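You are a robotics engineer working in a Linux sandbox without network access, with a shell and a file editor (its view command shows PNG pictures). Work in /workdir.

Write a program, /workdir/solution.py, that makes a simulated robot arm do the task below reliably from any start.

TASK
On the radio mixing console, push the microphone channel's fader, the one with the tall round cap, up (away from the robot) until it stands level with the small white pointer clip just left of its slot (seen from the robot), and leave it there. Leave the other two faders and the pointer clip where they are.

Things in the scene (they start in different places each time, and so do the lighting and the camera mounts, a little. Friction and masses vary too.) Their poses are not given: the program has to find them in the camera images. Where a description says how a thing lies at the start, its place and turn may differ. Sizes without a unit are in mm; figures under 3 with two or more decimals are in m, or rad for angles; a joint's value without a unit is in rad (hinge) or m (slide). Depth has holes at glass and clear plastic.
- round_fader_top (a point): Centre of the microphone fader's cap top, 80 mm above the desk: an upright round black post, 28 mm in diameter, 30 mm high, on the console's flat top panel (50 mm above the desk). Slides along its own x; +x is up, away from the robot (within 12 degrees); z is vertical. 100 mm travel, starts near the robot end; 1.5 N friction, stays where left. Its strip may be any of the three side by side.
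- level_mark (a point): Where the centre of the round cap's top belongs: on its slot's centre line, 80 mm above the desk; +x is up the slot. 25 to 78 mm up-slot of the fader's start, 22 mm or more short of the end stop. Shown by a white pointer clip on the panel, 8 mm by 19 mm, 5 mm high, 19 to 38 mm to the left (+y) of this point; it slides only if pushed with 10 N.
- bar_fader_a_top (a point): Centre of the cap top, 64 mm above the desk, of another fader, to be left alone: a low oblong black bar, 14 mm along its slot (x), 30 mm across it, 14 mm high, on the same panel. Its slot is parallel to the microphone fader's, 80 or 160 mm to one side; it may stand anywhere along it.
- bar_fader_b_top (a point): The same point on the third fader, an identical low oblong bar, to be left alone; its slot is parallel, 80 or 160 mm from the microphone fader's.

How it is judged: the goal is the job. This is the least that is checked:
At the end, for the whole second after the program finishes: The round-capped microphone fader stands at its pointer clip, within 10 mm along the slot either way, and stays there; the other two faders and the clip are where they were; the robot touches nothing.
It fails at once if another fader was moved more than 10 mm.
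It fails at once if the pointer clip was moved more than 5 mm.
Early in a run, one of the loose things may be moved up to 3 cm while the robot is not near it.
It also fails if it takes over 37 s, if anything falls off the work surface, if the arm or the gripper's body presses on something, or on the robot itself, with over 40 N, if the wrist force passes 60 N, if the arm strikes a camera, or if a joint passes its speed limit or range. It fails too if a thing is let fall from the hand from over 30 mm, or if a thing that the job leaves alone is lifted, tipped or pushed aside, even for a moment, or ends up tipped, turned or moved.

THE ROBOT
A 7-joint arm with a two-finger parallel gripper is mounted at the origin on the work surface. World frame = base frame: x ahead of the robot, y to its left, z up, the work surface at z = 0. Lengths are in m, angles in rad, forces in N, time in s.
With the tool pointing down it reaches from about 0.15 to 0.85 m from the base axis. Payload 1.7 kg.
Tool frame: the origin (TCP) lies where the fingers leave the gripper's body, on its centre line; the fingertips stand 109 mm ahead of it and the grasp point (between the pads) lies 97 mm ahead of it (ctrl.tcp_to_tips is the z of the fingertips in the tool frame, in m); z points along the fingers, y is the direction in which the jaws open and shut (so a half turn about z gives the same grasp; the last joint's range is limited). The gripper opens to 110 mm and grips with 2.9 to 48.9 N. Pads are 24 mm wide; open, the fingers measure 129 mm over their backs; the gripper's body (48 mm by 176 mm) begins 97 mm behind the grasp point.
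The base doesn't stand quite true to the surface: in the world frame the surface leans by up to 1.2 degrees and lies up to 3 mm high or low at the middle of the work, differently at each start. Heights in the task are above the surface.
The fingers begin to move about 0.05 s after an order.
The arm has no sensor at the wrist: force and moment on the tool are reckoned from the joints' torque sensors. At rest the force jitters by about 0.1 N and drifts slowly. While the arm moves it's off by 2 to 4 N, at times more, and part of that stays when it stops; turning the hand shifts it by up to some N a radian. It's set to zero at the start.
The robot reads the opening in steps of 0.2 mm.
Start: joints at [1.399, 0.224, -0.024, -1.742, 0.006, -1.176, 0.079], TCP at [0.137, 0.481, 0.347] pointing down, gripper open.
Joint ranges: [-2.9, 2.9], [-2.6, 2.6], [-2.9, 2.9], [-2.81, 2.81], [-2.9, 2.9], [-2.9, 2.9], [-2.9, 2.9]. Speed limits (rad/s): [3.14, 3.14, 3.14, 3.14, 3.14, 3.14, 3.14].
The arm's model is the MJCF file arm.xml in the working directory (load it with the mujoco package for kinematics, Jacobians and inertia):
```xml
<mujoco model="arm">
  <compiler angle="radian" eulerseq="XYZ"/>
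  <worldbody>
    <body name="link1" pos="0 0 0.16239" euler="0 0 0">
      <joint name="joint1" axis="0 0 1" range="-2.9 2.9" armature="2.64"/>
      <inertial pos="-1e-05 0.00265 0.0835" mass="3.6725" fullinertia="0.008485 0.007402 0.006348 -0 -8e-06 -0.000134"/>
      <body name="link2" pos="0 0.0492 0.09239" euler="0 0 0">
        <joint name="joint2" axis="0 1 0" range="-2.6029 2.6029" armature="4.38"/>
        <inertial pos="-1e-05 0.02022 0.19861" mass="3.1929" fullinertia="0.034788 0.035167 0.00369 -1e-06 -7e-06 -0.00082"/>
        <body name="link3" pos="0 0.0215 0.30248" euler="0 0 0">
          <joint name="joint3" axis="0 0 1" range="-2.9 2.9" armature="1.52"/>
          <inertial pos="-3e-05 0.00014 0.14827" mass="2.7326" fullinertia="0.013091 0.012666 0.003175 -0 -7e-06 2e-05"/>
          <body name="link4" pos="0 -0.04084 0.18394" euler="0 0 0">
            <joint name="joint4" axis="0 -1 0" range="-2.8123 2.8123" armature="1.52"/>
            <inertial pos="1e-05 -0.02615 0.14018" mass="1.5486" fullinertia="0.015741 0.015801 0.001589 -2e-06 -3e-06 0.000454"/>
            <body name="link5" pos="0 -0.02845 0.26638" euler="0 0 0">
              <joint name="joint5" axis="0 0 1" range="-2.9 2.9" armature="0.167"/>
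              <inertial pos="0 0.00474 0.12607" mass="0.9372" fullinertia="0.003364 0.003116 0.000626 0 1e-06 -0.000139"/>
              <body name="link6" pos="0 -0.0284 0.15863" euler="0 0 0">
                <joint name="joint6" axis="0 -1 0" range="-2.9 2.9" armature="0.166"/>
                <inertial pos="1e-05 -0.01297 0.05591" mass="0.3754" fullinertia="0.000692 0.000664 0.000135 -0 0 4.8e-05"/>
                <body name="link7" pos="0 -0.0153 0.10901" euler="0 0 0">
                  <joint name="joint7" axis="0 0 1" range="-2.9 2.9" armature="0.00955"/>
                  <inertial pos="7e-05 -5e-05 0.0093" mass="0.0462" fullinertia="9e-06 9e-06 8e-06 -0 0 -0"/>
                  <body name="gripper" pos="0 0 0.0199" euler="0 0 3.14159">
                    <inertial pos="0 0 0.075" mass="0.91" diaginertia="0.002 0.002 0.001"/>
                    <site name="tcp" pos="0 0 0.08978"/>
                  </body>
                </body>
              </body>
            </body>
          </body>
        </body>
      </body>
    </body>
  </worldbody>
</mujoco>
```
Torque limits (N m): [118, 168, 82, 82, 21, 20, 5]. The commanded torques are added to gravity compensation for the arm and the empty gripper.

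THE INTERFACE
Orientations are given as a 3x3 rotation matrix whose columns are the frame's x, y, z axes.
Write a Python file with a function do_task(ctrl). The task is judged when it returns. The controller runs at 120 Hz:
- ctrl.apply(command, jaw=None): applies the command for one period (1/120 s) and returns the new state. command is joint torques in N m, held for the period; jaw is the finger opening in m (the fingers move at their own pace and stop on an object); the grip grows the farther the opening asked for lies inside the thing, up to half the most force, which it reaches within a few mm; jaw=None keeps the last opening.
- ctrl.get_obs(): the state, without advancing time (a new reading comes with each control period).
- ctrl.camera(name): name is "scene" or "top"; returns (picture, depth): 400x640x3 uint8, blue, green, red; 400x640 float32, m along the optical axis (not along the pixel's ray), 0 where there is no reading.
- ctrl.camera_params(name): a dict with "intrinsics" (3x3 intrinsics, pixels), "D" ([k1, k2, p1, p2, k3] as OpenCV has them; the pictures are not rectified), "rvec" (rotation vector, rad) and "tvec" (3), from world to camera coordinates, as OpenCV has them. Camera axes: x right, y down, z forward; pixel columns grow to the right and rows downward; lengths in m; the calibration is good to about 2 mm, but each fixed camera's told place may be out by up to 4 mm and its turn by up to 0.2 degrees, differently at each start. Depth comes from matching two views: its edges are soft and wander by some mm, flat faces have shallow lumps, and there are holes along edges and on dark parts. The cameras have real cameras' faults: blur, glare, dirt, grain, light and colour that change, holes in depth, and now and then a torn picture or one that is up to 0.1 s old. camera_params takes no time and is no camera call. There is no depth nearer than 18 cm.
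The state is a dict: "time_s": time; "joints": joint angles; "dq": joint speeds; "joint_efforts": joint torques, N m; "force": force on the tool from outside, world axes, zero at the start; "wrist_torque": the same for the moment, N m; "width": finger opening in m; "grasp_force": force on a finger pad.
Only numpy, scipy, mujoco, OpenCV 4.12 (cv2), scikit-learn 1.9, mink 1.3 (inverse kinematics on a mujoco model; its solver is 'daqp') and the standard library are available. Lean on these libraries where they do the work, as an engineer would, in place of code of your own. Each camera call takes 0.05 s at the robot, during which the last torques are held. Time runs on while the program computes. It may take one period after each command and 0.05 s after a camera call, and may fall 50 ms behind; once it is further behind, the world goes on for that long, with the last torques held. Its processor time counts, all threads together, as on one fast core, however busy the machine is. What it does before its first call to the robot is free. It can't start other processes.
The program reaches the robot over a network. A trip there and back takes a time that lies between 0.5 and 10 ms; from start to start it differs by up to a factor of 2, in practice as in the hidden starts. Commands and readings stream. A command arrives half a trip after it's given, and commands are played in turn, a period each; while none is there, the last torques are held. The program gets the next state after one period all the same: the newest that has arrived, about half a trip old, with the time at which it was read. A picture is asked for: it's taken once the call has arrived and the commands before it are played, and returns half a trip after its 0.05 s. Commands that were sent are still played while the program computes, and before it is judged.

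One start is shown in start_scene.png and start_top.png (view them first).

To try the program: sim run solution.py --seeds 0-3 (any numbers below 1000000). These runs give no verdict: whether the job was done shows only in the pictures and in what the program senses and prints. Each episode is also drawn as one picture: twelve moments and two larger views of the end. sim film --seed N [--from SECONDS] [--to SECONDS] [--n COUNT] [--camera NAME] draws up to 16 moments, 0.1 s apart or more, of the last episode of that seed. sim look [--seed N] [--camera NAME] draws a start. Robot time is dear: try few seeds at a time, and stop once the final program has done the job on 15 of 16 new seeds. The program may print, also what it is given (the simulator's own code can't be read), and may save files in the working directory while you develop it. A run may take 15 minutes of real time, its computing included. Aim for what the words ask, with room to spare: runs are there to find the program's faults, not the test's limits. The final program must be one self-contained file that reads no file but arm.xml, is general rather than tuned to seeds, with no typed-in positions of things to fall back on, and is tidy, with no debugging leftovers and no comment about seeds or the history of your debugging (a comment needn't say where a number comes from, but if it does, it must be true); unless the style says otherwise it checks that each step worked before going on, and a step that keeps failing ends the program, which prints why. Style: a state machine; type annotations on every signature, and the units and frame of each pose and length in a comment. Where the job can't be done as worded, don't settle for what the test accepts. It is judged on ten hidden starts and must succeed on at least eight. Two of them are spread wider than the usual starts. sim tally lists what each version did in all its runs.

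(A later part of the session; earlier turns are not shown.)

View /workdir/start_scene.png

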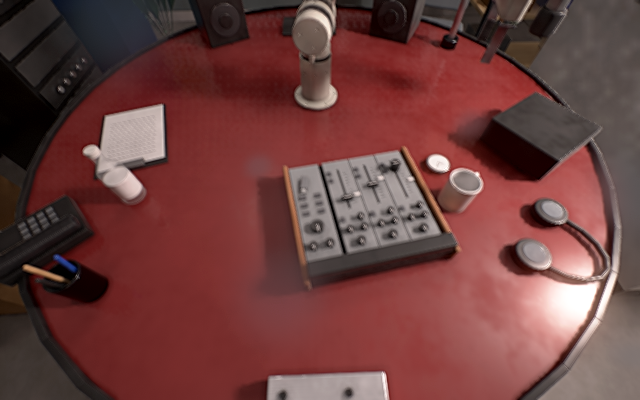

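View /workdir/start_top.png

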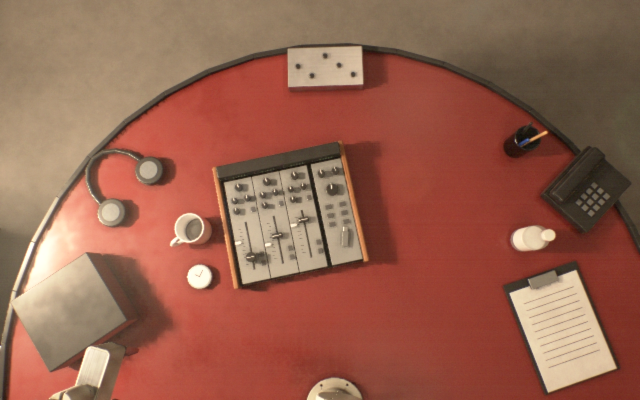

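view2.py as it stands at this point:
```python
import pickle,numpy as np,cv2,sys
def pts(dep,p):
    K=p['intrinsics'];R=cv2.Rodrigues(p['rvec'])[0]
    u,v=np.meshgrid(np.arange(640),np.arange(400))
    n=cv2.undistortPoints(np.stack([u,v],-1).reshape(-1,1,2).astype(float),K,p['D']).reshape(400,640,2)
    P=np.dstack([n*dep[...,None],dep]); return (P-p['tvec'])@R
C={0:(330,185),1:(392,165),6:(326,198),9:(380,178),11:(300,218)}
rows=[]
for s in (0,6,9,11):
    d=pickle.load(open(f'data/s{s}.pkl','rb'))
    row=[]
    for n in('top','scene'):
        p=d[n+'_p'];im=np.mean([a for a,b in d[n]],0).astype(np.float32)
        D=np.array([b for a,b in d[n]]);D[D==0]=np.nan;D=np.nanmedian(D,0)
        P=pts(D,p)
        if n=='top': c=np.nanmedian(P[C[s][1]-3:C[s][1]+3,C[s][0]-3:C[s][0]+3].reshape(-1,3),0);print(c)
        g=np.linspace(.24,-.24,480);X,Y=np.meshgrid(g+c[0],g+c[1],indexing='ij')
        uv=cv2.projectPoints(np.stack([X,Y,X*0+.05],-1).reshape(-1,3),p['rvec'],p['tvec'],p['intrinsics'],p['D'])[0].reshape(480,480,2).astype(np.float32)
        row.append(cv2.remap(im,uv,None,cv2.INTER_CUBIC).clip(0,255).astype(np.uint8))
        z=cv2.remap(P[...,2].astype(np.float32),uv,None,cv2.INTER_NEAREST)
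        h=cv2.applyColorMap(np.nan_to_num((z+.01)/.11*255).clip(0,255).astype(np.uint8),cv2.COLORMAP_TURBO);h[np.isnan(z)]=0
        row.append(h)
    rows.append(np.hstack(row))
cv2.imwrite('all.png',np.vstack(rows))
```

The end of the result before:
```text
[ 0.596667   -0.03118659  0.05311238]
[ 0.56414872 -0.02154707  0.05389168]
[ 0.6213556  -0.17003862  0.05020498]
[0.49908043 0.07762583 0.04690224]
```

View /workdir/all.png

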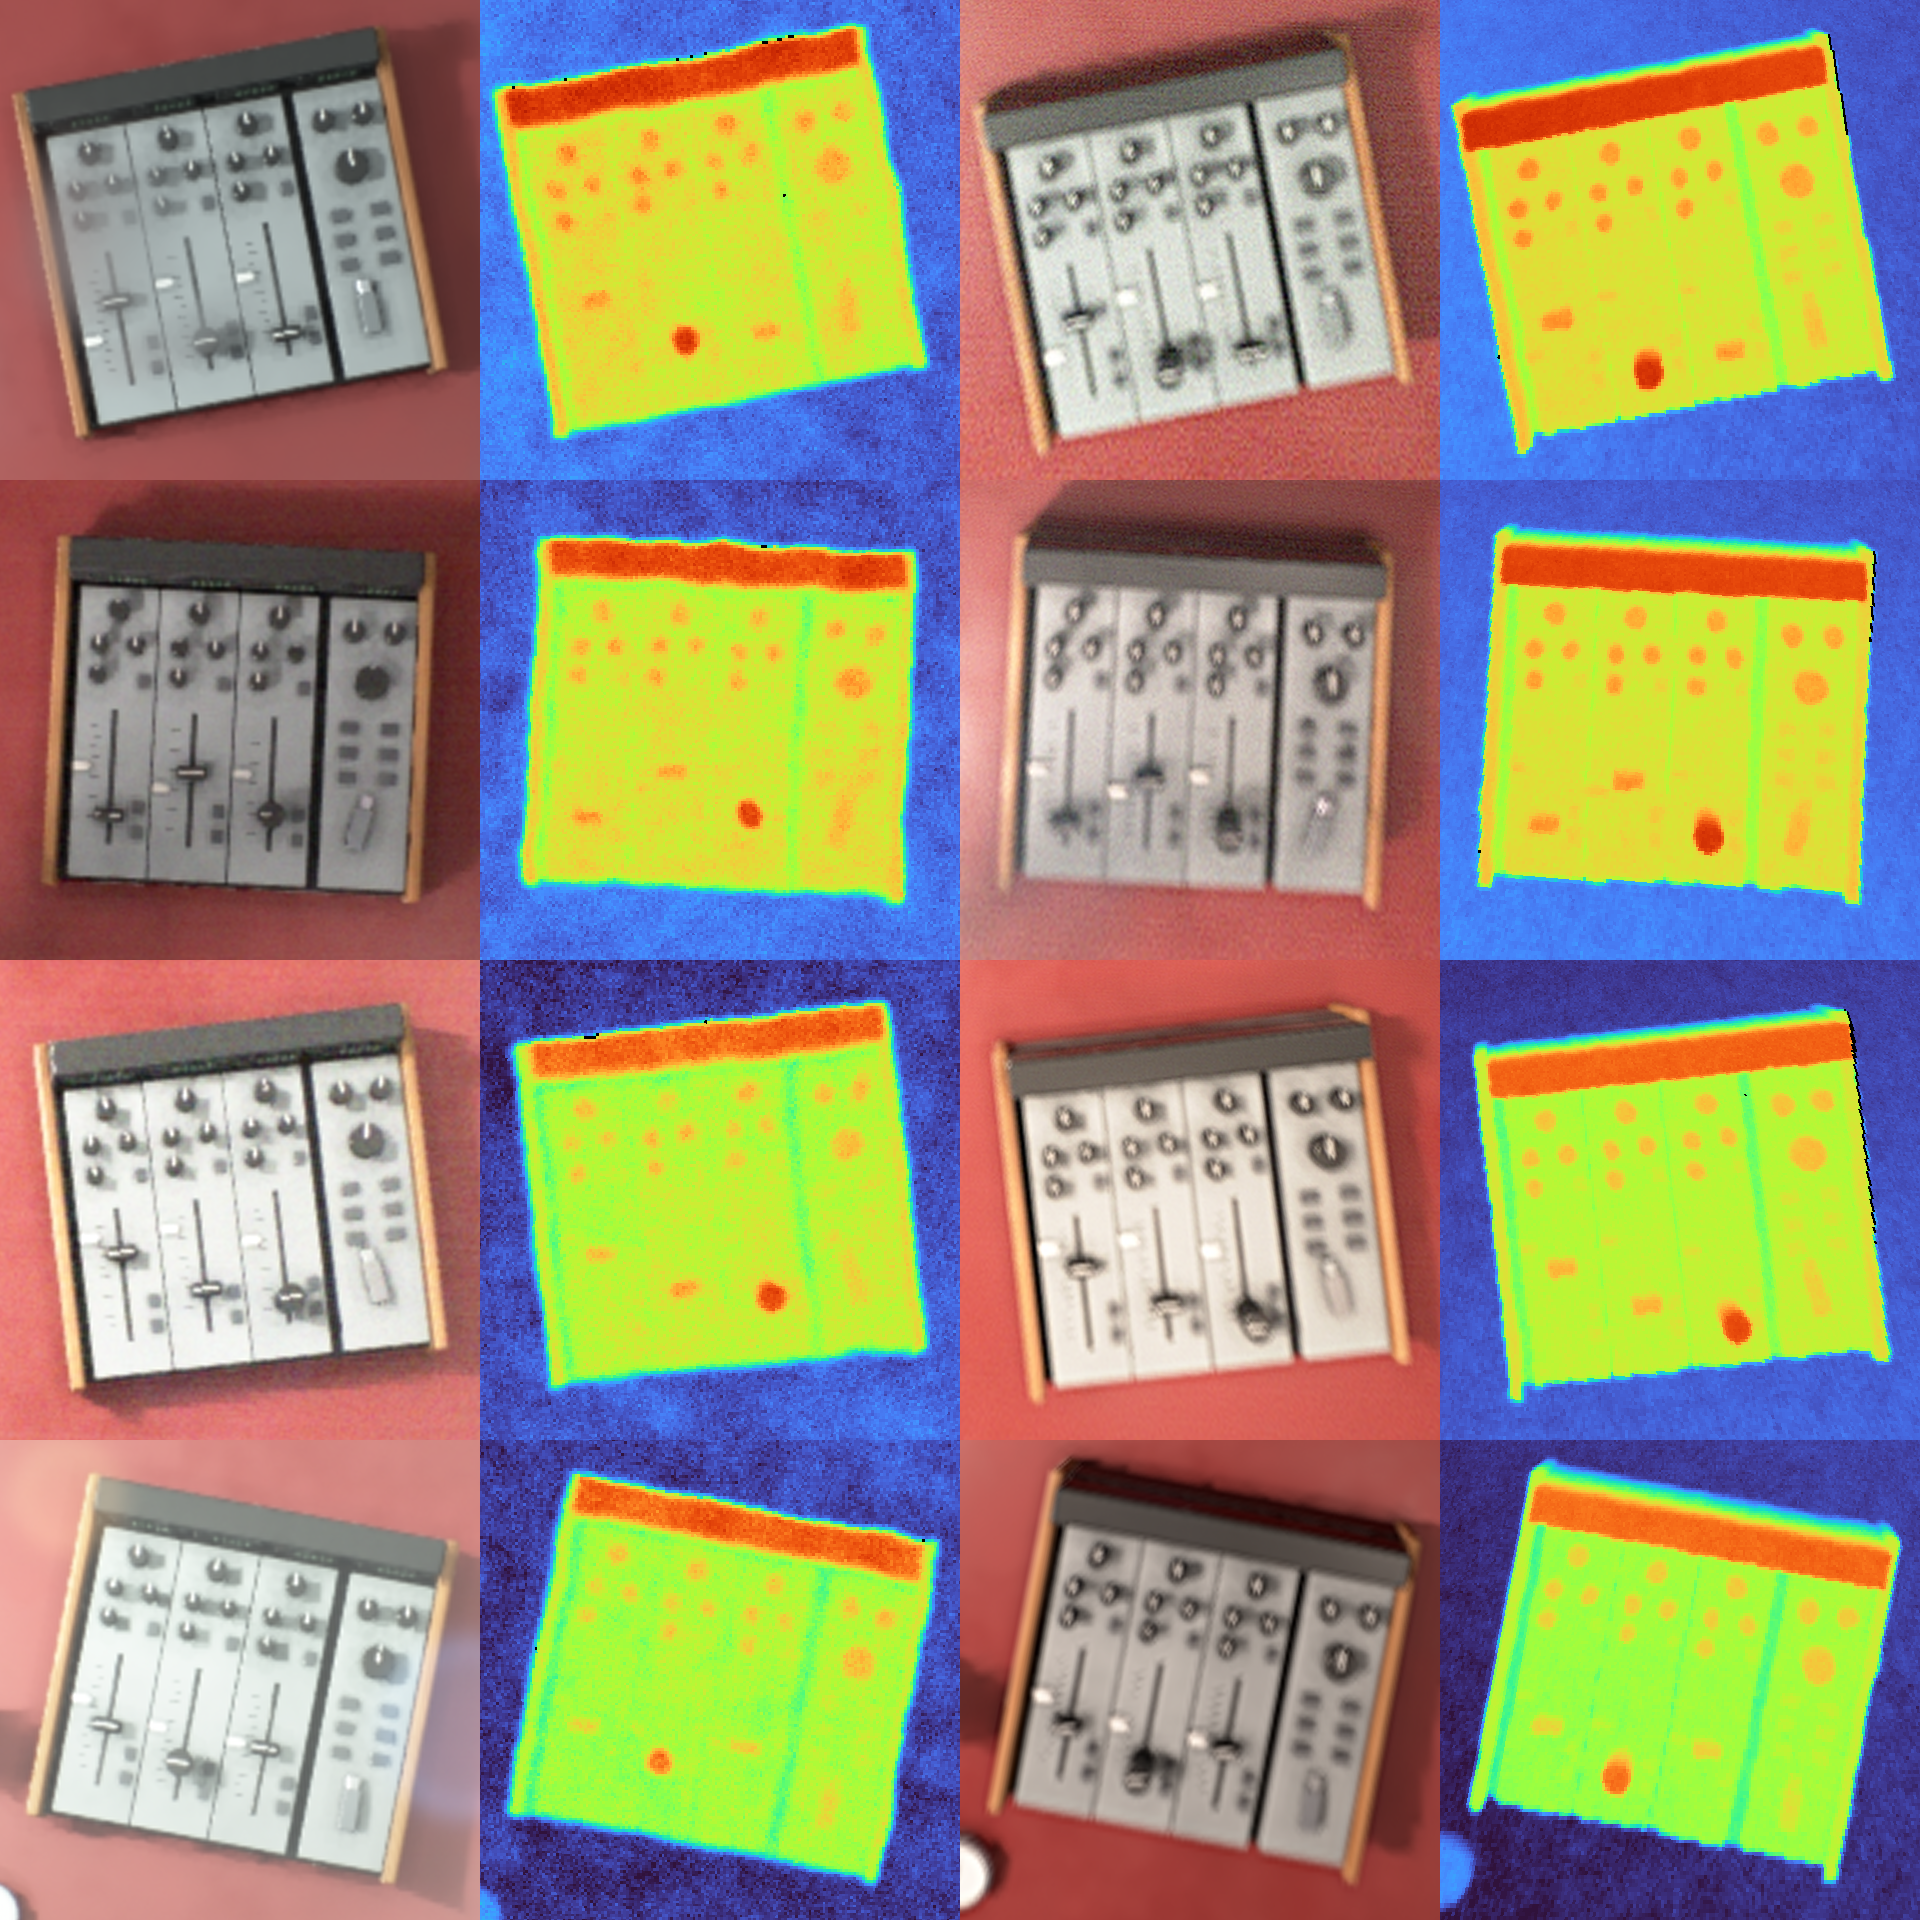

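```bash
cd /workdir; cat > view3.py <<'E'
import pickle,numpy as np,cv2,sys
exec(open('view2.py').read().split('C={')[0])
out=[]
for s in (0,6):
    d=pickle.load(open(f'data/s{s}.pkl','rb'))
    H=np.zeros((450,600))
    for n in('top','scene'):
        D=np.median([b for a,b in d[n]],0);P=pts(D,d[n+'_p'])[D>0]
        i=((1.1-P[:,0])/.003).astype(int);j=((.9-P[:,1])/.003).astype(int);k=(i>=0)&(i<450)&(j>=0)&(j<600)
        np.maximum.at(H,(i[k],j[k]),P[k,2])
    out.append(cv2.applyColorMap((H/.4*255).clip(0,255).astype(np.uint8),cv2.COLORMAP_TURBO))
    out.append(cv2.copyMakeBorder(d['scene'][0][0][:,40:],0,50,0,0,0))
cv2.imwrite('all.png',np.vstack([np.hstack(out[:2]),np.hstack(out[2:])]))
for s in range(12):
    d=pickle.load(open(f'data/s{s}.pkl','rb'))
    for n in('top','scene'):
        I=np.array([a for a,b in d[n]],float);m=np.median(I,0);D=np.array([b for a,b in d[n]])
        print(s,n,np.abs(I-m).mean((1,2,3)).round(1),(D==0).mean((1,2)).round(3))
E
python view3.py
```

View /workdir/all.png

```text
0 top [ 0.1  0.1  0.1 13.   0.1] [0.03  0.029 0.03  0.029 0.03 ]
0 scene [13.8 13.3 13.2 13.7 14.1] [0.046 0.046 0.045 0.044 0.049]
1 top [ 1.7  0.  13.1  6.3 21.8] [0.033 0.03  0.034 0.032 0.032]
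1 scene [2.7 3.  2.4 2.3 2. ] [0.039 0.04  0.038 0.038 0.039]
2 top [ 2.6  3.1 19.7  4.9  3.2] [0.036 0.033 0.038 0.034 0.034]
2 scene [2.2 1.7 0.7 1.3 0.8] [0.052 0.057 0.058 0.056 0.056]
3 top [22.5  9.1  0.2 10.5  2.3] [0.035 0.03  0.033 0.034 0.032]
3 scene [5.2 1.2 1.  0.1 6.2] [0.056 0.058 0.056 0.055 0.053]
4 top [ 5.6  1.8  1.8  8.8 14.5] [0.032 0.035 0.036 0.034 0.038]
4 scene [ 4.2  3.6 10.9  3.4  3.6] [0.049 0.044 0.048 0.048 0.048]
5 top [25.1  0.1  0.1  0.1  0.1] [0.032 0.031 0.029 0.029 0.029]
5 scene [14.9 14.2 14.  15.4 14.4] [0.051 0.052 0.049 0.048 0.053]
6 top [4.2 6.6 4.8 4.9 8.6] [0.029 0.027 0.028 0.028 0.029]
6 scene [6.6 6.6 6.6 6.6 6.6] [0.04  0.04  0.045 0.043 0.039]
7 top [12.4 12.6 12.5  0.3  0.3] [0.034 0.035 0.032 0.032 0.032]
7 scene [0.6 0.7 3.2 0.3 0.5] [0.047 0.046 0.047 0.045 0.046]
8 top [ 1.5  3.5 17.7  8.1  3.5] [0.035 0.036 0.031 0.04  0.038]
8 scene [0.2 0.2 0.2 0.2 0.2] [0.059 0.062 0.064 0.061 0.062]
9 top [ 4.5  4.7 15.7  4.6  4.5] [0.033 0.035 0.035 0.033 0.036]
9 scene [3.  6.4 3.1 3.1 3. ] [0.049 0.049 0.052 0.053 0.05 ]
10 top [ 1.1 28.9  1.1  1.  17. ] [0.032 0.038 0.033 0.032 0.034]
10 scene [2.7 2.7 1.7 3.6 2.8] [0.042 0.044 0.043 0.045 0.042]
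11 top [22.3 19.7  8.2 13.7 40.5] [0.043 0.037 0.04  0.041 0.09 ]
11 scene [0.2 0.2 6.7 7.8 0.2] [0.058 0.06  0.061 0.062 0.055]
```

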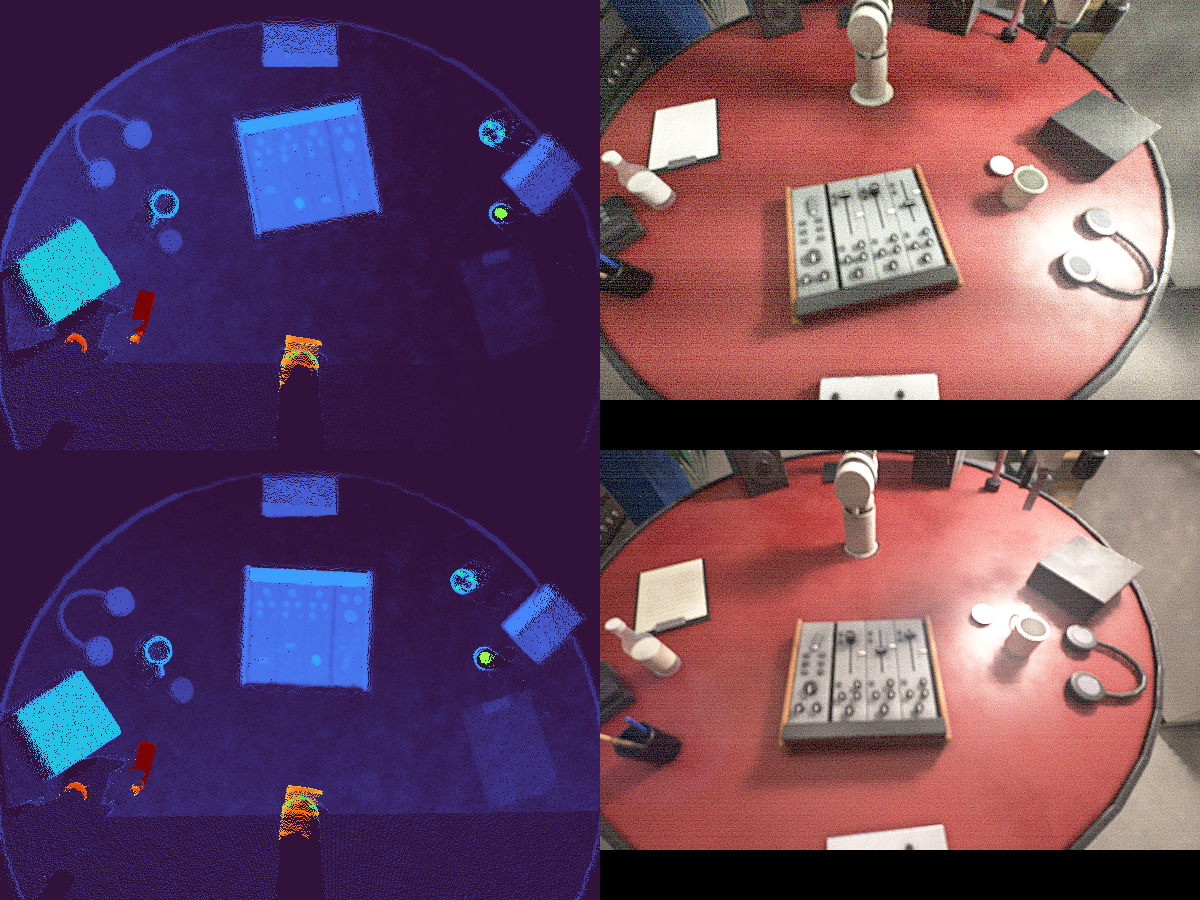

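```bash
cd /workdir; cat > vis.py <<'E'
from __future__ import annotations
from dataclasses import dataclass
from typing import Any
import cv2
import numpy as np
from scipy import ndimage
Array = np.ndarray
# Sizes from the task description, m.
PANEL_HEIGHT = 0.050   # panel above the desk
POST_HEIGHT = 0.030    # cap top above the panel
POST_RADIUS = 0.014
CLIP_HEIGHT = 0.005    # clip top above the panel

class StepFailed(Exception):
    """A step did not work; the message says why."""

#VISION
def fit_plane(points: Array, bands: tuple[float, ...]) -> Array:
    """Fit z = a x + b y + c (world, m), keeping points within each band (m) in turn."""
    design = np.c_[points[:, :2], np.ones(len(points))]
    plane = np.array([0.0, 0.0, np.median(points[:, 2])])
    for band in bands:
        near = np.abs(points[:, 2] - design @ plane) < band
        if near.sum() < 100:
            raise StepFailed("too few depth readings to fit a surface")
        plane = np.linalg.lstsq(design[near], points[near, 2], rcond=None)[0]
    return plane


def height_above(plane: Array, points: Array) -> Array:
    """Height (m) of world points over a plane from fit_plane."""
    return points[..., 2] - plane[0] * points[..., 0] - plane[1] * points[..., 1] - plane[2]


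def slot_axes(plane: Array, yaw: float) -> Array:
    """World rotation of the slot frame: x up the slot at `yaw` (rad), y left, z off the panel."""
    z = np.array([-plane[0], -plane[1], 1.0])
    x = np.array([np.cos(yaw), np.sin(yaw), plane[0] * np.cos(yaw) + plane[1] * np.sin(yaw)])
    x, z = x / np.linalg.norm(x), z / np.linalg.norm(z)
    return np.column_stack([x, np.cross(z, x), z])


class Camera:
    """Geometry of one fixed camera."""

    def __init__(self, params: dict[str, Any]) -> None:
        self.matrix = np.asarray(params["intrinsics"], float)
        self.distortion = np.asarray(params["D"], float)
        self.rotation = cv2.Rodrigues(np.asarray(params["rvec"], float))[0]  # world to camera
        self.position = -self.rotation.T @ np.ravel(params["tvec"])          # world, m
        pixels = np.stack(np.meshgrid(np.arange(640.0), np.arange(400.0)), -1)
        flat = cv2.undistortPoints(pixels.reshape(-1, 1, 2), self.matrix, self.distortion)
        rays = np.dstack([flat.reshape(400, 640, 2), np.ones((400, 640))]) @ self.rotation
        self.rays = rays.astype(np.float32)                                  # world, m per m of depth

    def project(self, points: Array) -> Array:
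        """Pixel (column, row) of each world point (m)."""
        local = (points - self.position) @ self.rotation.T
        x, y = local[..., 0] / local[..., 2], local[..., 1] / local[..., 2]
        k1, k2, p1, p2, k3 = self.distortion
        r2 = x * x + y * y
        radial = 1 + r2 * (k1 + r2 * (k2 + r2 * k3))
        u = x * radial + 2 * p1 * x * y + p2 * (r2 + 2 * x * x)
        v = y * radial + 2 * p2 * x * y + p1 * (r2 + 2 * y * y)
        return (np.stack([u, v], -1) * np.diag(self.matrix)[:2] + self.matrix[:2, 2]).astype(np.float32)


class View:
    """Several frames from one camera merged, with the microphone fader's post found in them."""

    def __init__(self, camera: Camera, frames: list[tuple[Array, Array]]) -> None:
        self.camera = camera
        # The darkest colour channel tells white from the red desk and the wooden cheeks.
        whiteness = [np.minimum(np.minimum(p[..., 0], p[..., 1]), p[..., 2]) for p, _ in frames]
        self.picture = np.mean(whiteness, axis=0, dtype=np.float32)
        depths = np.array([depth for _, depth in frames])
        readings = (depths > 0).sum(0, dtype=np.float32)
        depth = depths.sum(0) / np.where(readings > 0, readings, np.float32("nan"))
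        self.cloud = camera.rays * depth[..., None] + camera.position.astype(np.float32)  # world, m
        self.panel, self.post = self._find_post()  # plane, and the post's foot on it (world, m)
        self.heights = height_above(self.panel, self.cloud).astype(np.float32)  # over the panel, m

    def _find_post(self) -> tuple[Array, Array]:
        """Find the one cap-sized blob that stands a post's height above flat panel all round."""
        reach = np.hypot(self.cloud[..., 0], self.cloud[..., 1])
        in_reach = (reach > 0.15) & (reach < 0.85) & (self.cloud[..., 0] > 0.1)
        low = self.cloud[in_reach & (np.abs(self.cloud[..., 2]) < 0.03)][::11]
        if len(low) == 0:
            raise StepFailed("the desk is not in view")
        level = height_above(fit_plane(low, (0.02, 0.01, 0.005, 0.004)), self.cloud) - PANEL_HEIGHT
        labels, _ = ndimage.label(in_reach & (level > 0.020) & (level < 0.045))
        best, best_area = None, 0
        for index, (rows, cols) in enumerate(ndimage.find_objects(labels), 1):
            blob = self.cloud[rows, cols][labels[rows, cols] == index]
            centre = blob[:, :2].mean(0)
            spread = np.sqrt(((blob[:, :2] - centre) ** 2).sum(1).mean())
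            if not 0.5 * POST_RADIUS < spread < POST_RADIUS or len(blob) <= best_area:
                continue
            window = np.s_[max(rows.start - 45, 0):rows.stop + 45, max(cols.start - 45, 0):cols.stop + 45]
            around, around_level = self.cloud[window], level[window]
            distance = np.linalg.norm(around[..., :2] - centre, axis=-1)
            ring = around_level[(distance > 0.022) & (distance < 0.036)]
            if len(ring) < 30 or np.mean(np.abs(ring) < 0.007) < 0.6:
                continue
            best, best_area = (around, around_level, distance), len(blob)
        if best is None:
            raise StepFailed("the round fader cap is not in view")
        around, around_level, distance = best
        panel = fit_plane(around[(distance < 0.11) & (np.abs(around_level) < 0.007)], (0.007, 0.003, 0.002))
        rise = height_above(panel, around)
        top = around[(distance < 0.022) & (rise > 0.020)]
        # Soft depth edges sag along the viewing rays, so the points are put back on the cap's top.
        rays = top - self.camera.position
        camera_rise = height_above(panel, self.camera.position)
        scale = (camera_rise - POST_HEIGHT) / (camera_rise - height_above(panel, top))
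        x, y = (self.camera.position + rays * scale[:, None])[:, :2].mean(0)
        return panel, np.array([x, y, panel @ (x, y, 1.0)])

    def sample(self, image: Array, axes: Array, xs: Array, ys: Array, z: float) -> Array:
        """Resample `image` on the grid xs by ys at height z (slot frame at the post's foot, m)."""
        grid = (self.post + z * axes[:, 2] + xs[:, None, None] * axes[:, 0] + ys[None, :, None] * axes[:, 1])
        return cv2.remap(image, self.camera.project(grid), None, cv2.INTER_CUBIC, borderMode=cv2.BORDER_REPLICATE)

    def line_sharpness(self, yaws: Array) -> Array:
        """How well the dark slots and seams of the panel line up with each yaw (world, rad)."""
        xs, ys = np.arange(-0.06, 0.11, 0.002), np.arange(-0.12, 0.12, 0.001)
        patch = self.sample(self.picture, slot_axes(self.panel, 0.0), xs, ys, 0.0)
        lines = cv2.morphologyEx(patch, cv2.MORPH_BLACKHAT, np.ones((1, 13), np.uint8))
        lines = np.minimum(lines, np.percentile(lines, 95)).ravel()
        lines -= lines.mean()
        scores = []
        for yaw in yaws:
            across = (ys[None, :] - np.tan(yaw) * xs[:, None]).ravel()
            profile = np.bincount(np.round((across - across.min()) / 0.001).astype(int), lines)
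            scores.append(np.sum(ndimage.gaussian_filter1d(profile, 1.5, order=1) ** 2))
        return np.array(scores) / max(max(scores), 1e-9)
#END
E
cat > tv.py <<'E'
import pickle,time,sys
from vis import *
cv2.setNumThreads(1)
T=[]
for s in range(12):
    d=pickle.load(open(f'data/s{s}.pkl','rb'));row=[]
    V=[];Y=np.radians(np.arange(-25,25.1,.5))
    for n in('top','scene'):
        c=Camera(d[n+'_p']);t=time.time();v=View(c,d[n]);sc=v.line_sharpness(Y);V.append((v,sc))
        print(s,n,(v.post*1e3).round(1),np.degrees(v.panel[:2]).round(2),np.degrees(Y[sc.argmax()]).round(1),np.sort(sc)[-15].round(2),round(time.time()-t,3))
    yaw=Y[(V[0][1]+V[1][1]).argmax()]
    for v,_ in V:
        A=slot_axes(v.panel,yaw);xs=np.arange(.11,-.04,-1/3000)[:450];ys=np.arange(.05,-.03,-1/3000)[:240]
        for z in(.005,.03):
            im=cv2.cvtColor(v.sample(v.picture,A,xs,ys,z).clip(0,255).astype(np.uint8),8)
            if z>.01: cv2.circle(im,(150,330),42,(0,0,255));im[330,:90]=(0,0,255);im[:100,150]=(0,0,255)
            else: im[:,150-57]=im[:,150-114]=(0,255,0)
            row.append(im)
    T.append(np.hstack(row))
cv2.imwrite('all.png',np.vstack([np.hstack(T[i:i+2]) for i in range(0,6,2)]))
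cv2.imwrite('all2.png',np.vstack([np.hstack(T[i:i+2]) for i in range(6,12,2)]))
E
python tv.py
```

View /workdir/all.png

View /workdir/all2.png

```text
0 top [491.9   2.8  54.3] [-0.    1.08] 10.5 0.38 0.17
0 scene [ 4.887e+02 -2.000e-01  5.500e+01] [-0.28  0.8 ] 10.5 0.53 0.109
1 top [ 556.6 -143.3   47.9] [-1.36  0.33] -4.0 0.38 0.204
1 scene [ 565.7 -149.9   48.6] [-0.87  0.05] -4.0 0.56 0.173
2 top [ 512.  -106.    51.2] [-0.04  0.22] -9.5 0.4 0.14
2 scene [ 510.1 -104.9   45. ] [0.16 0.99] -9.5 0.54 0.074
3 top [ 557.9 -179.3   50.9] [1.51 0.42] 2.0 0.42 0.203
3 scene [ 561.6 -175.7   46.4] [1.14 0.2 ] 2.0 0.44 0.19
4 top [596. 176.  51.] [-0.79 -0.7 ] -10.0 0.36 0.164
4 scene [599.8 176.6  53.3] [-0.83 -0.1 ] -9.5 0.44 0.111
5 top [536.8 -43.9  47.5] [-0.15  1.42] -5.0 0.39 0.138
5 scene [545.6 -46.1  50. ] [-0.02  1.05] -5.0 0.43 0.117
6 top [466.7 -49.9  54.7] [-0.87  0.01] -2.5 0.32 0.128
6 scene [474.  -48.2  55.2] [-0.77  0.21] -3.0 0.4 0.122
7 top [565.4  49.1  49.9] [1.19 1.14] -5.0 0.38 0.131
7 scene [569.9  52.2  54.6] [0.4  1.03] -5.5 0.43 0.111
8 top [478.1 156.7  52.6] [-0.1   0.03] 6.5 0.38 0.105
8 scene [487.8 155.7  48.3] [-0.52  0.06] 6.5 0.44 0.076
9 top [ 520.2 -216.7   51.1] [-0.14  0.09] 6.5 0.39 0.087
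9 scene [ 516.9 -214.2   50.3] [-0.61 -0.25] 6.5 0.43 0.126
10 top [552.  -35.9  46.9] [-0.55  0.62] -8.0 0.36 0.106
10 scene [555.6 -31.9  50.4] [-0.72  0.41] -8.0 0.52 0.091
11 top [415.1 135.8  45.2] [ 0.87 -0.53] -10.5 0.3 0.095
11 scene [421.3 136.   44.1] [ 0.15 -0.43] -10.5 0.55 0.097
```

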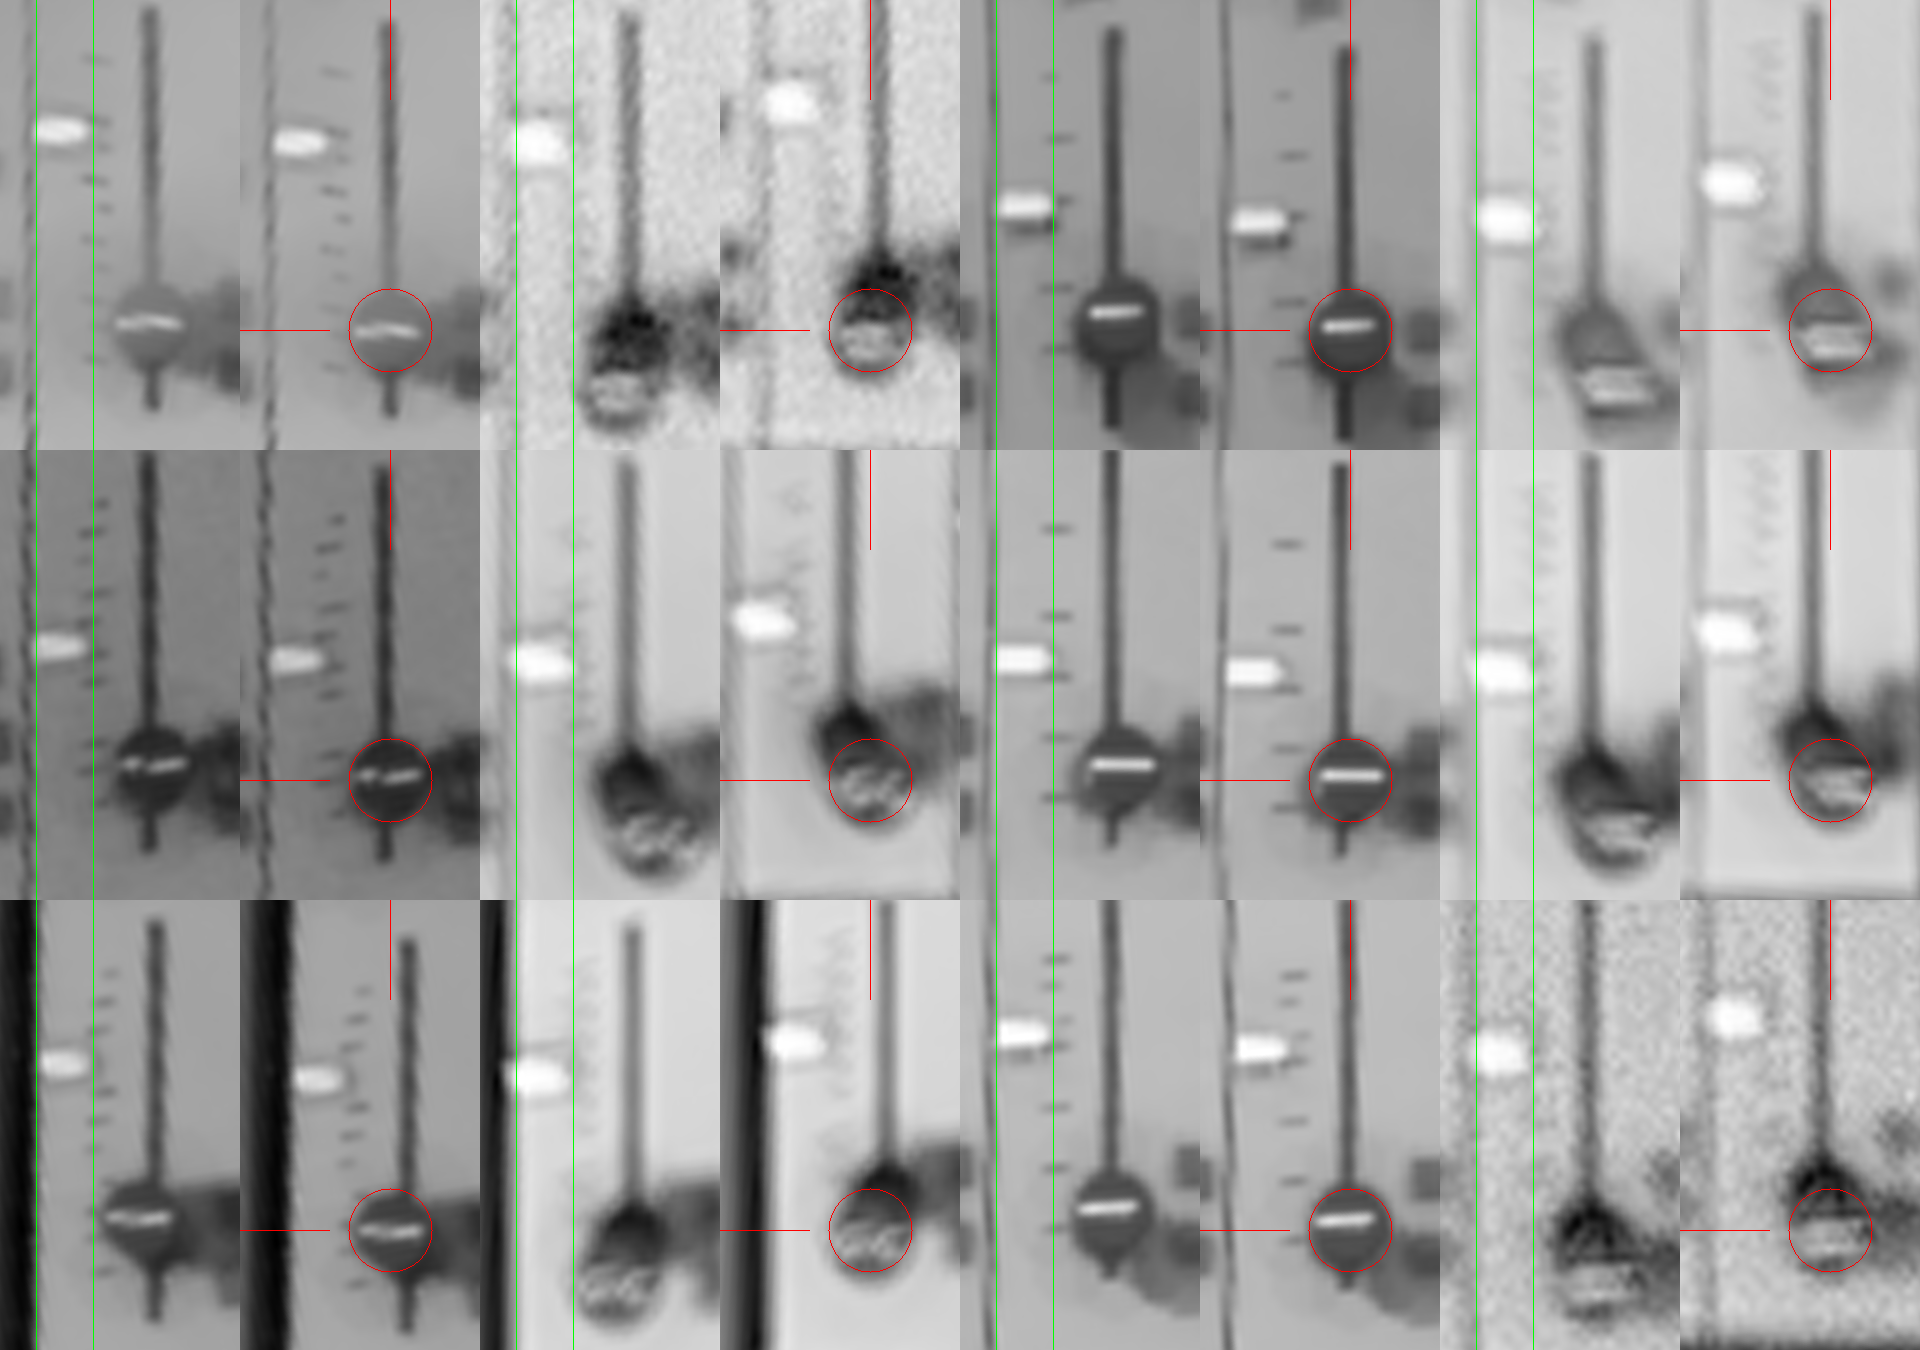

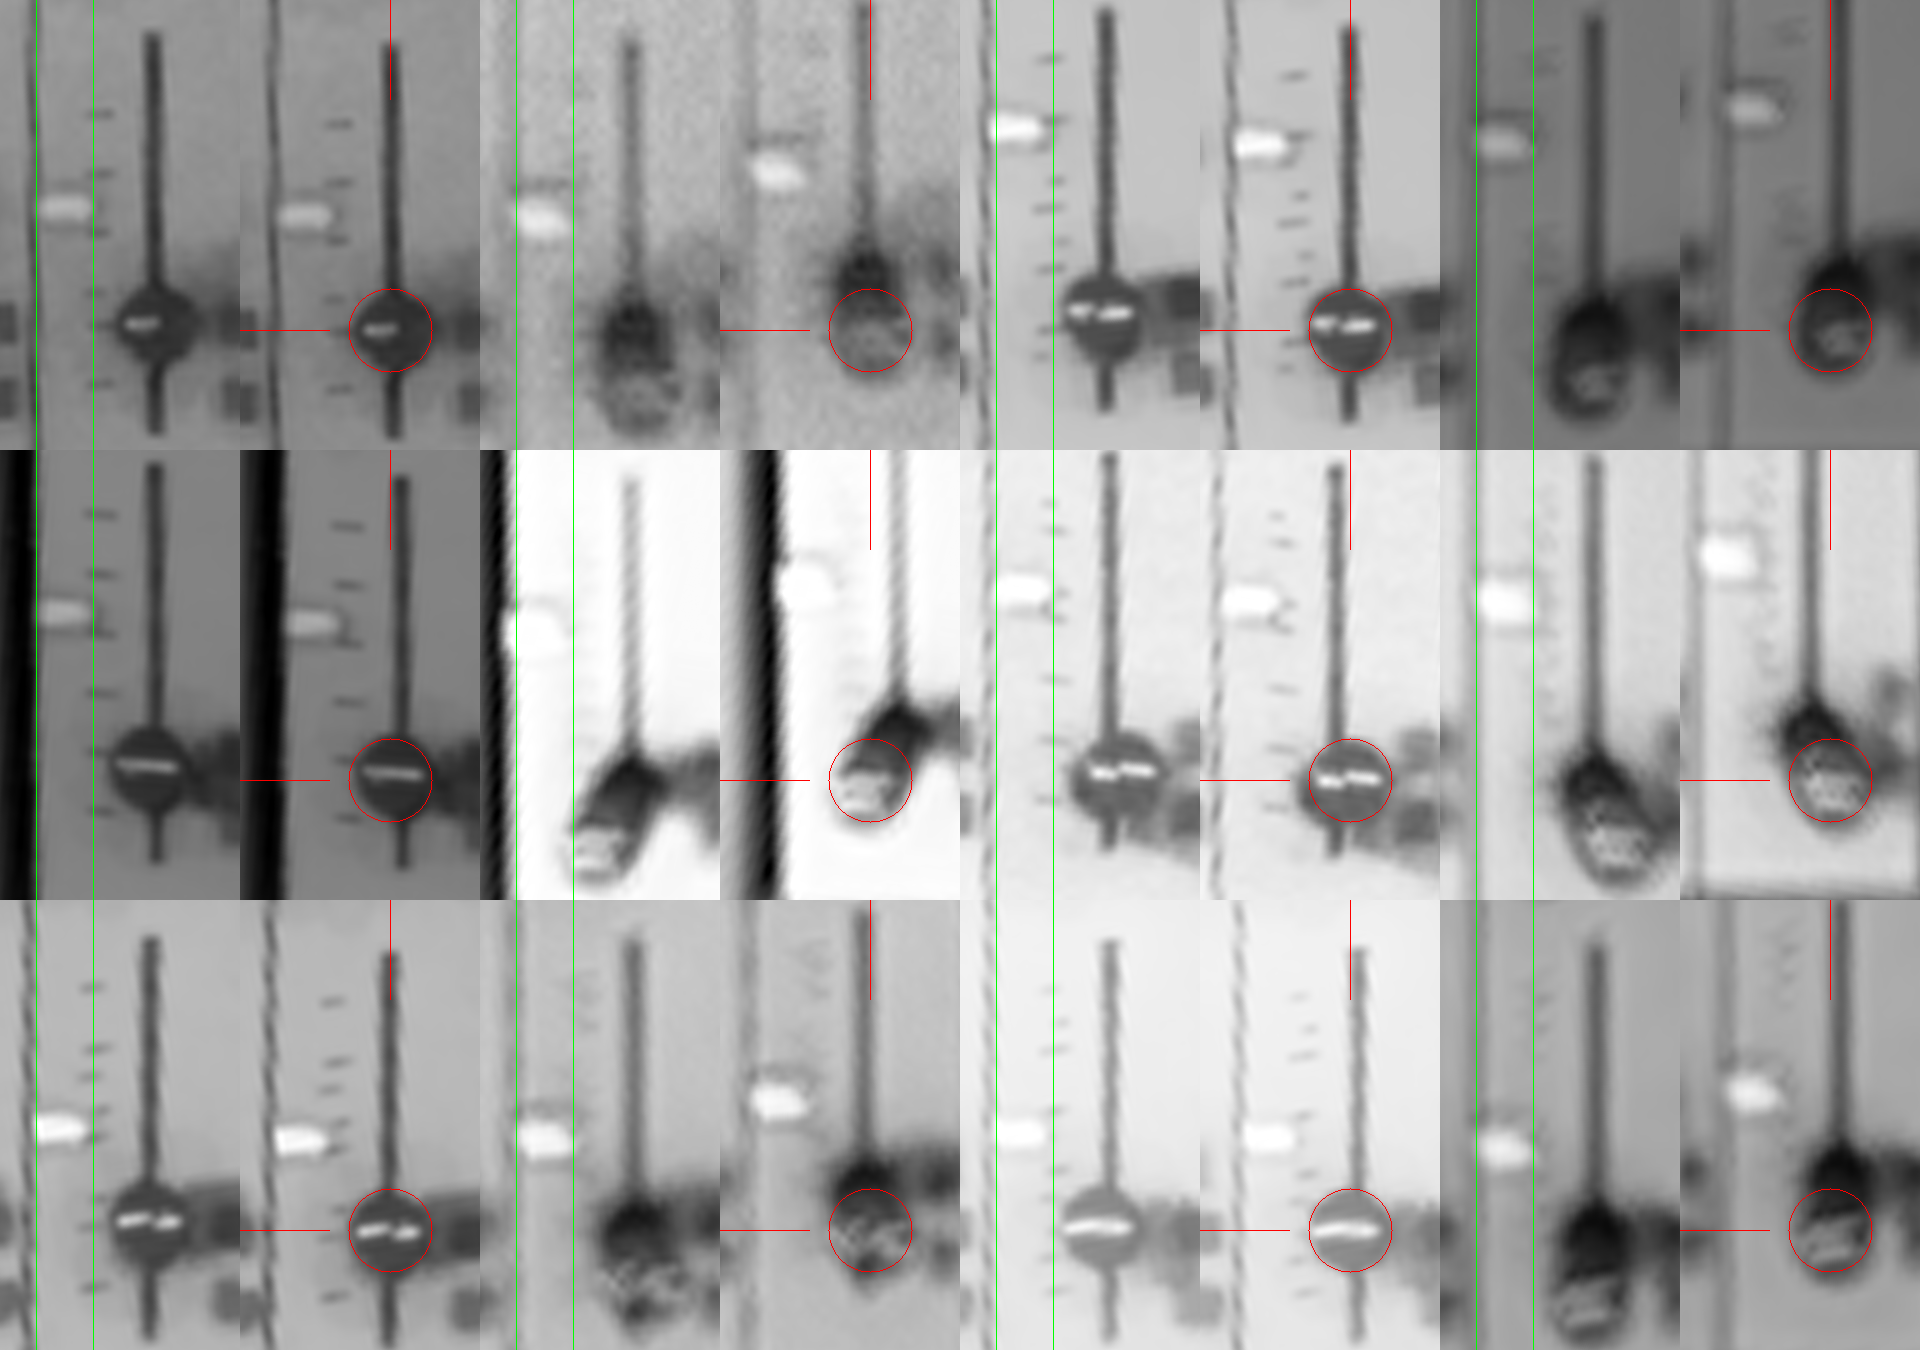

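```bash
cd /workdir; cat > tv2.py <<'E'
import pickle,time,sys
from vis import *
def ridge(p,half):
    p=ndimage.gaussian_filter1d(p,3,mode='nearest');q=np.pad(p,half,mode='edge')
    return p-np.maximum(q[:-2*half],q[2*half:])
for s in range(12):
    d=pickle.load(open(f'data/s{s}.pkl','rb'))
    Y=np.radians(np.arange(-25,25.1,.5));V=[View(Camera(d[n+'_p']),d[n]) for n in('top','scene')]
    yaw=Y[sum(v.line_sharpness(Y) for v in V).argmax()]
    o=f'{s:2d}'
    for v in V:
        A=slot_axes(v.panel,yaw);xs=np.arange(-.03,.1,.0005)
        r=ridge(v.sample(v.picture,A,xs,np.arange(-.008,.0081,.001),.03).mean(1),16);r[abs(xs)>.006]=-99
        o+=' | line %5.1f (%3.0f)'%(xs[r.argmax()]*1e3,r.max())
        for im,k in((v.picture,1),(np.nan_to_num(v.heights),1e3)):
            r=k*ridge(v.sample(im,A,xs,np.arange(.023,.0341,.001),.005).mean(1),20);i=r.argmax()
            o+=' clip %5.1f (%5.1f/%4.1f)'%(xs[i]*1e3,r[i],r[abs(xs-xs[i])>.01].max())
    print(o)
E
python tv2.py
```

```text
 0 | line   0.0 ( 38) clip  66.5 ( 62.6/ 3.2) clip  66.0 (  2.9/ 1.3) | line  -5.0 ( 35) clip  61.5 ( 42.8/ 3.0) clip  63.5 (  5.1/ 0.4)
 1 | line   1.5 ( 70) clip  41.5 ( 66.3/ 3.7) clip  38.5 (  4.9/ 1.2) | line  -4.0 ( 61) clip  37.5 ( 59.0/ 1.0) clip  37.0 (  4.5/ 0.6)
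 2 | line   1.5 ( 57) clip  44.0 ( 64.7/ 0.8) clip  44.5 (  3.3/ 1.0) | line  -4.0 ( 33) clip  38.5 ( 61.8/ 3.9) clip  39.5 (  5.0/ 0.5)
 3 | line   1.5 ( 98) clip  40.0 ( 66.4/ 3.7) clip  39.0 (  3.2/ 1.8) | line  -2.0 ( 43) clip  35.5 ( 42.7/ 3.0) clip  37.5 (  4.8/ 0.7)
 4 | line  -0.5 ( 65) clip  55.5 ( 52.0/ 1.3) clip  54.5 (  5.2/ 1.8) | line  -4.5 ( 33) clip  51.5 ( 36.5/ 1.5) clip  52.0 (  5.2/ 0.6)
 5 | line   3.5 ( 87) clip  65.0 ( 64.5/ 2.8) clip  62.0 (  3.8/ 1.1) | line  -4.0 ( 51) clip  58.5 ( 57.1/ 4.1) clip  59.0 (  4.5/ 0.6)
 6 | line   0.0 ( 26) clip  40.5 ( 37.7/ 1.3) clip  44.5 (  2.5/ 1.7) | line  -3.0 ( 13) clip  36.5 ( 54.8/ 2.8) clip  39.5 (  3.6/ 0.8)
 7 | line   1.5 ( 73) clip  67.5 ( 43.2/ 4.6) clip  67.0 (  3.7/ 1.3) | line  -2.5 ( 14) clip  62.5 ( 41.6/ 1.3) clip  63.5 (  5.7/ 0.8)
 8 | line   2.5 ( 52) clip  55.5 ( 34.9/ 1.2) clip  55.0 (  1.9/ 1.5) | line  -3.0 ( -4) clip  48.0 (  5.1/ 0.9) clip  51.5 (  4.6/ 4.3)
 9 | line   0.0 ( 82) clip  62.5 ( 26.1/ 2.1) clip  66.0 (  3.9/ 2.8) | line  -4.5 ( 31) clip  59.0 ( 39.0/ 1.4) clip  58.5 (  4.3/ 0.5)
10 | line  -0.5 ( 75) clip  33.5 ( 63.6/ 5.0) clip  33.0 (  3.5/ 1.1) | line  -4.0 ( 34) clip  30.5 ( 66.6/ 3.9) clip  32.0 (  4.6/ 0.7)
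11 | line   0.0 ( 74) clip  31.5 ( 18.1/ 1.9) clip  31.0 (  4.4/ 0.9) | line  -5.5 ( 25) clip  27.0 ( 68.0/ 3.0) clip  28.5 (  4.9/ 0.6)
```

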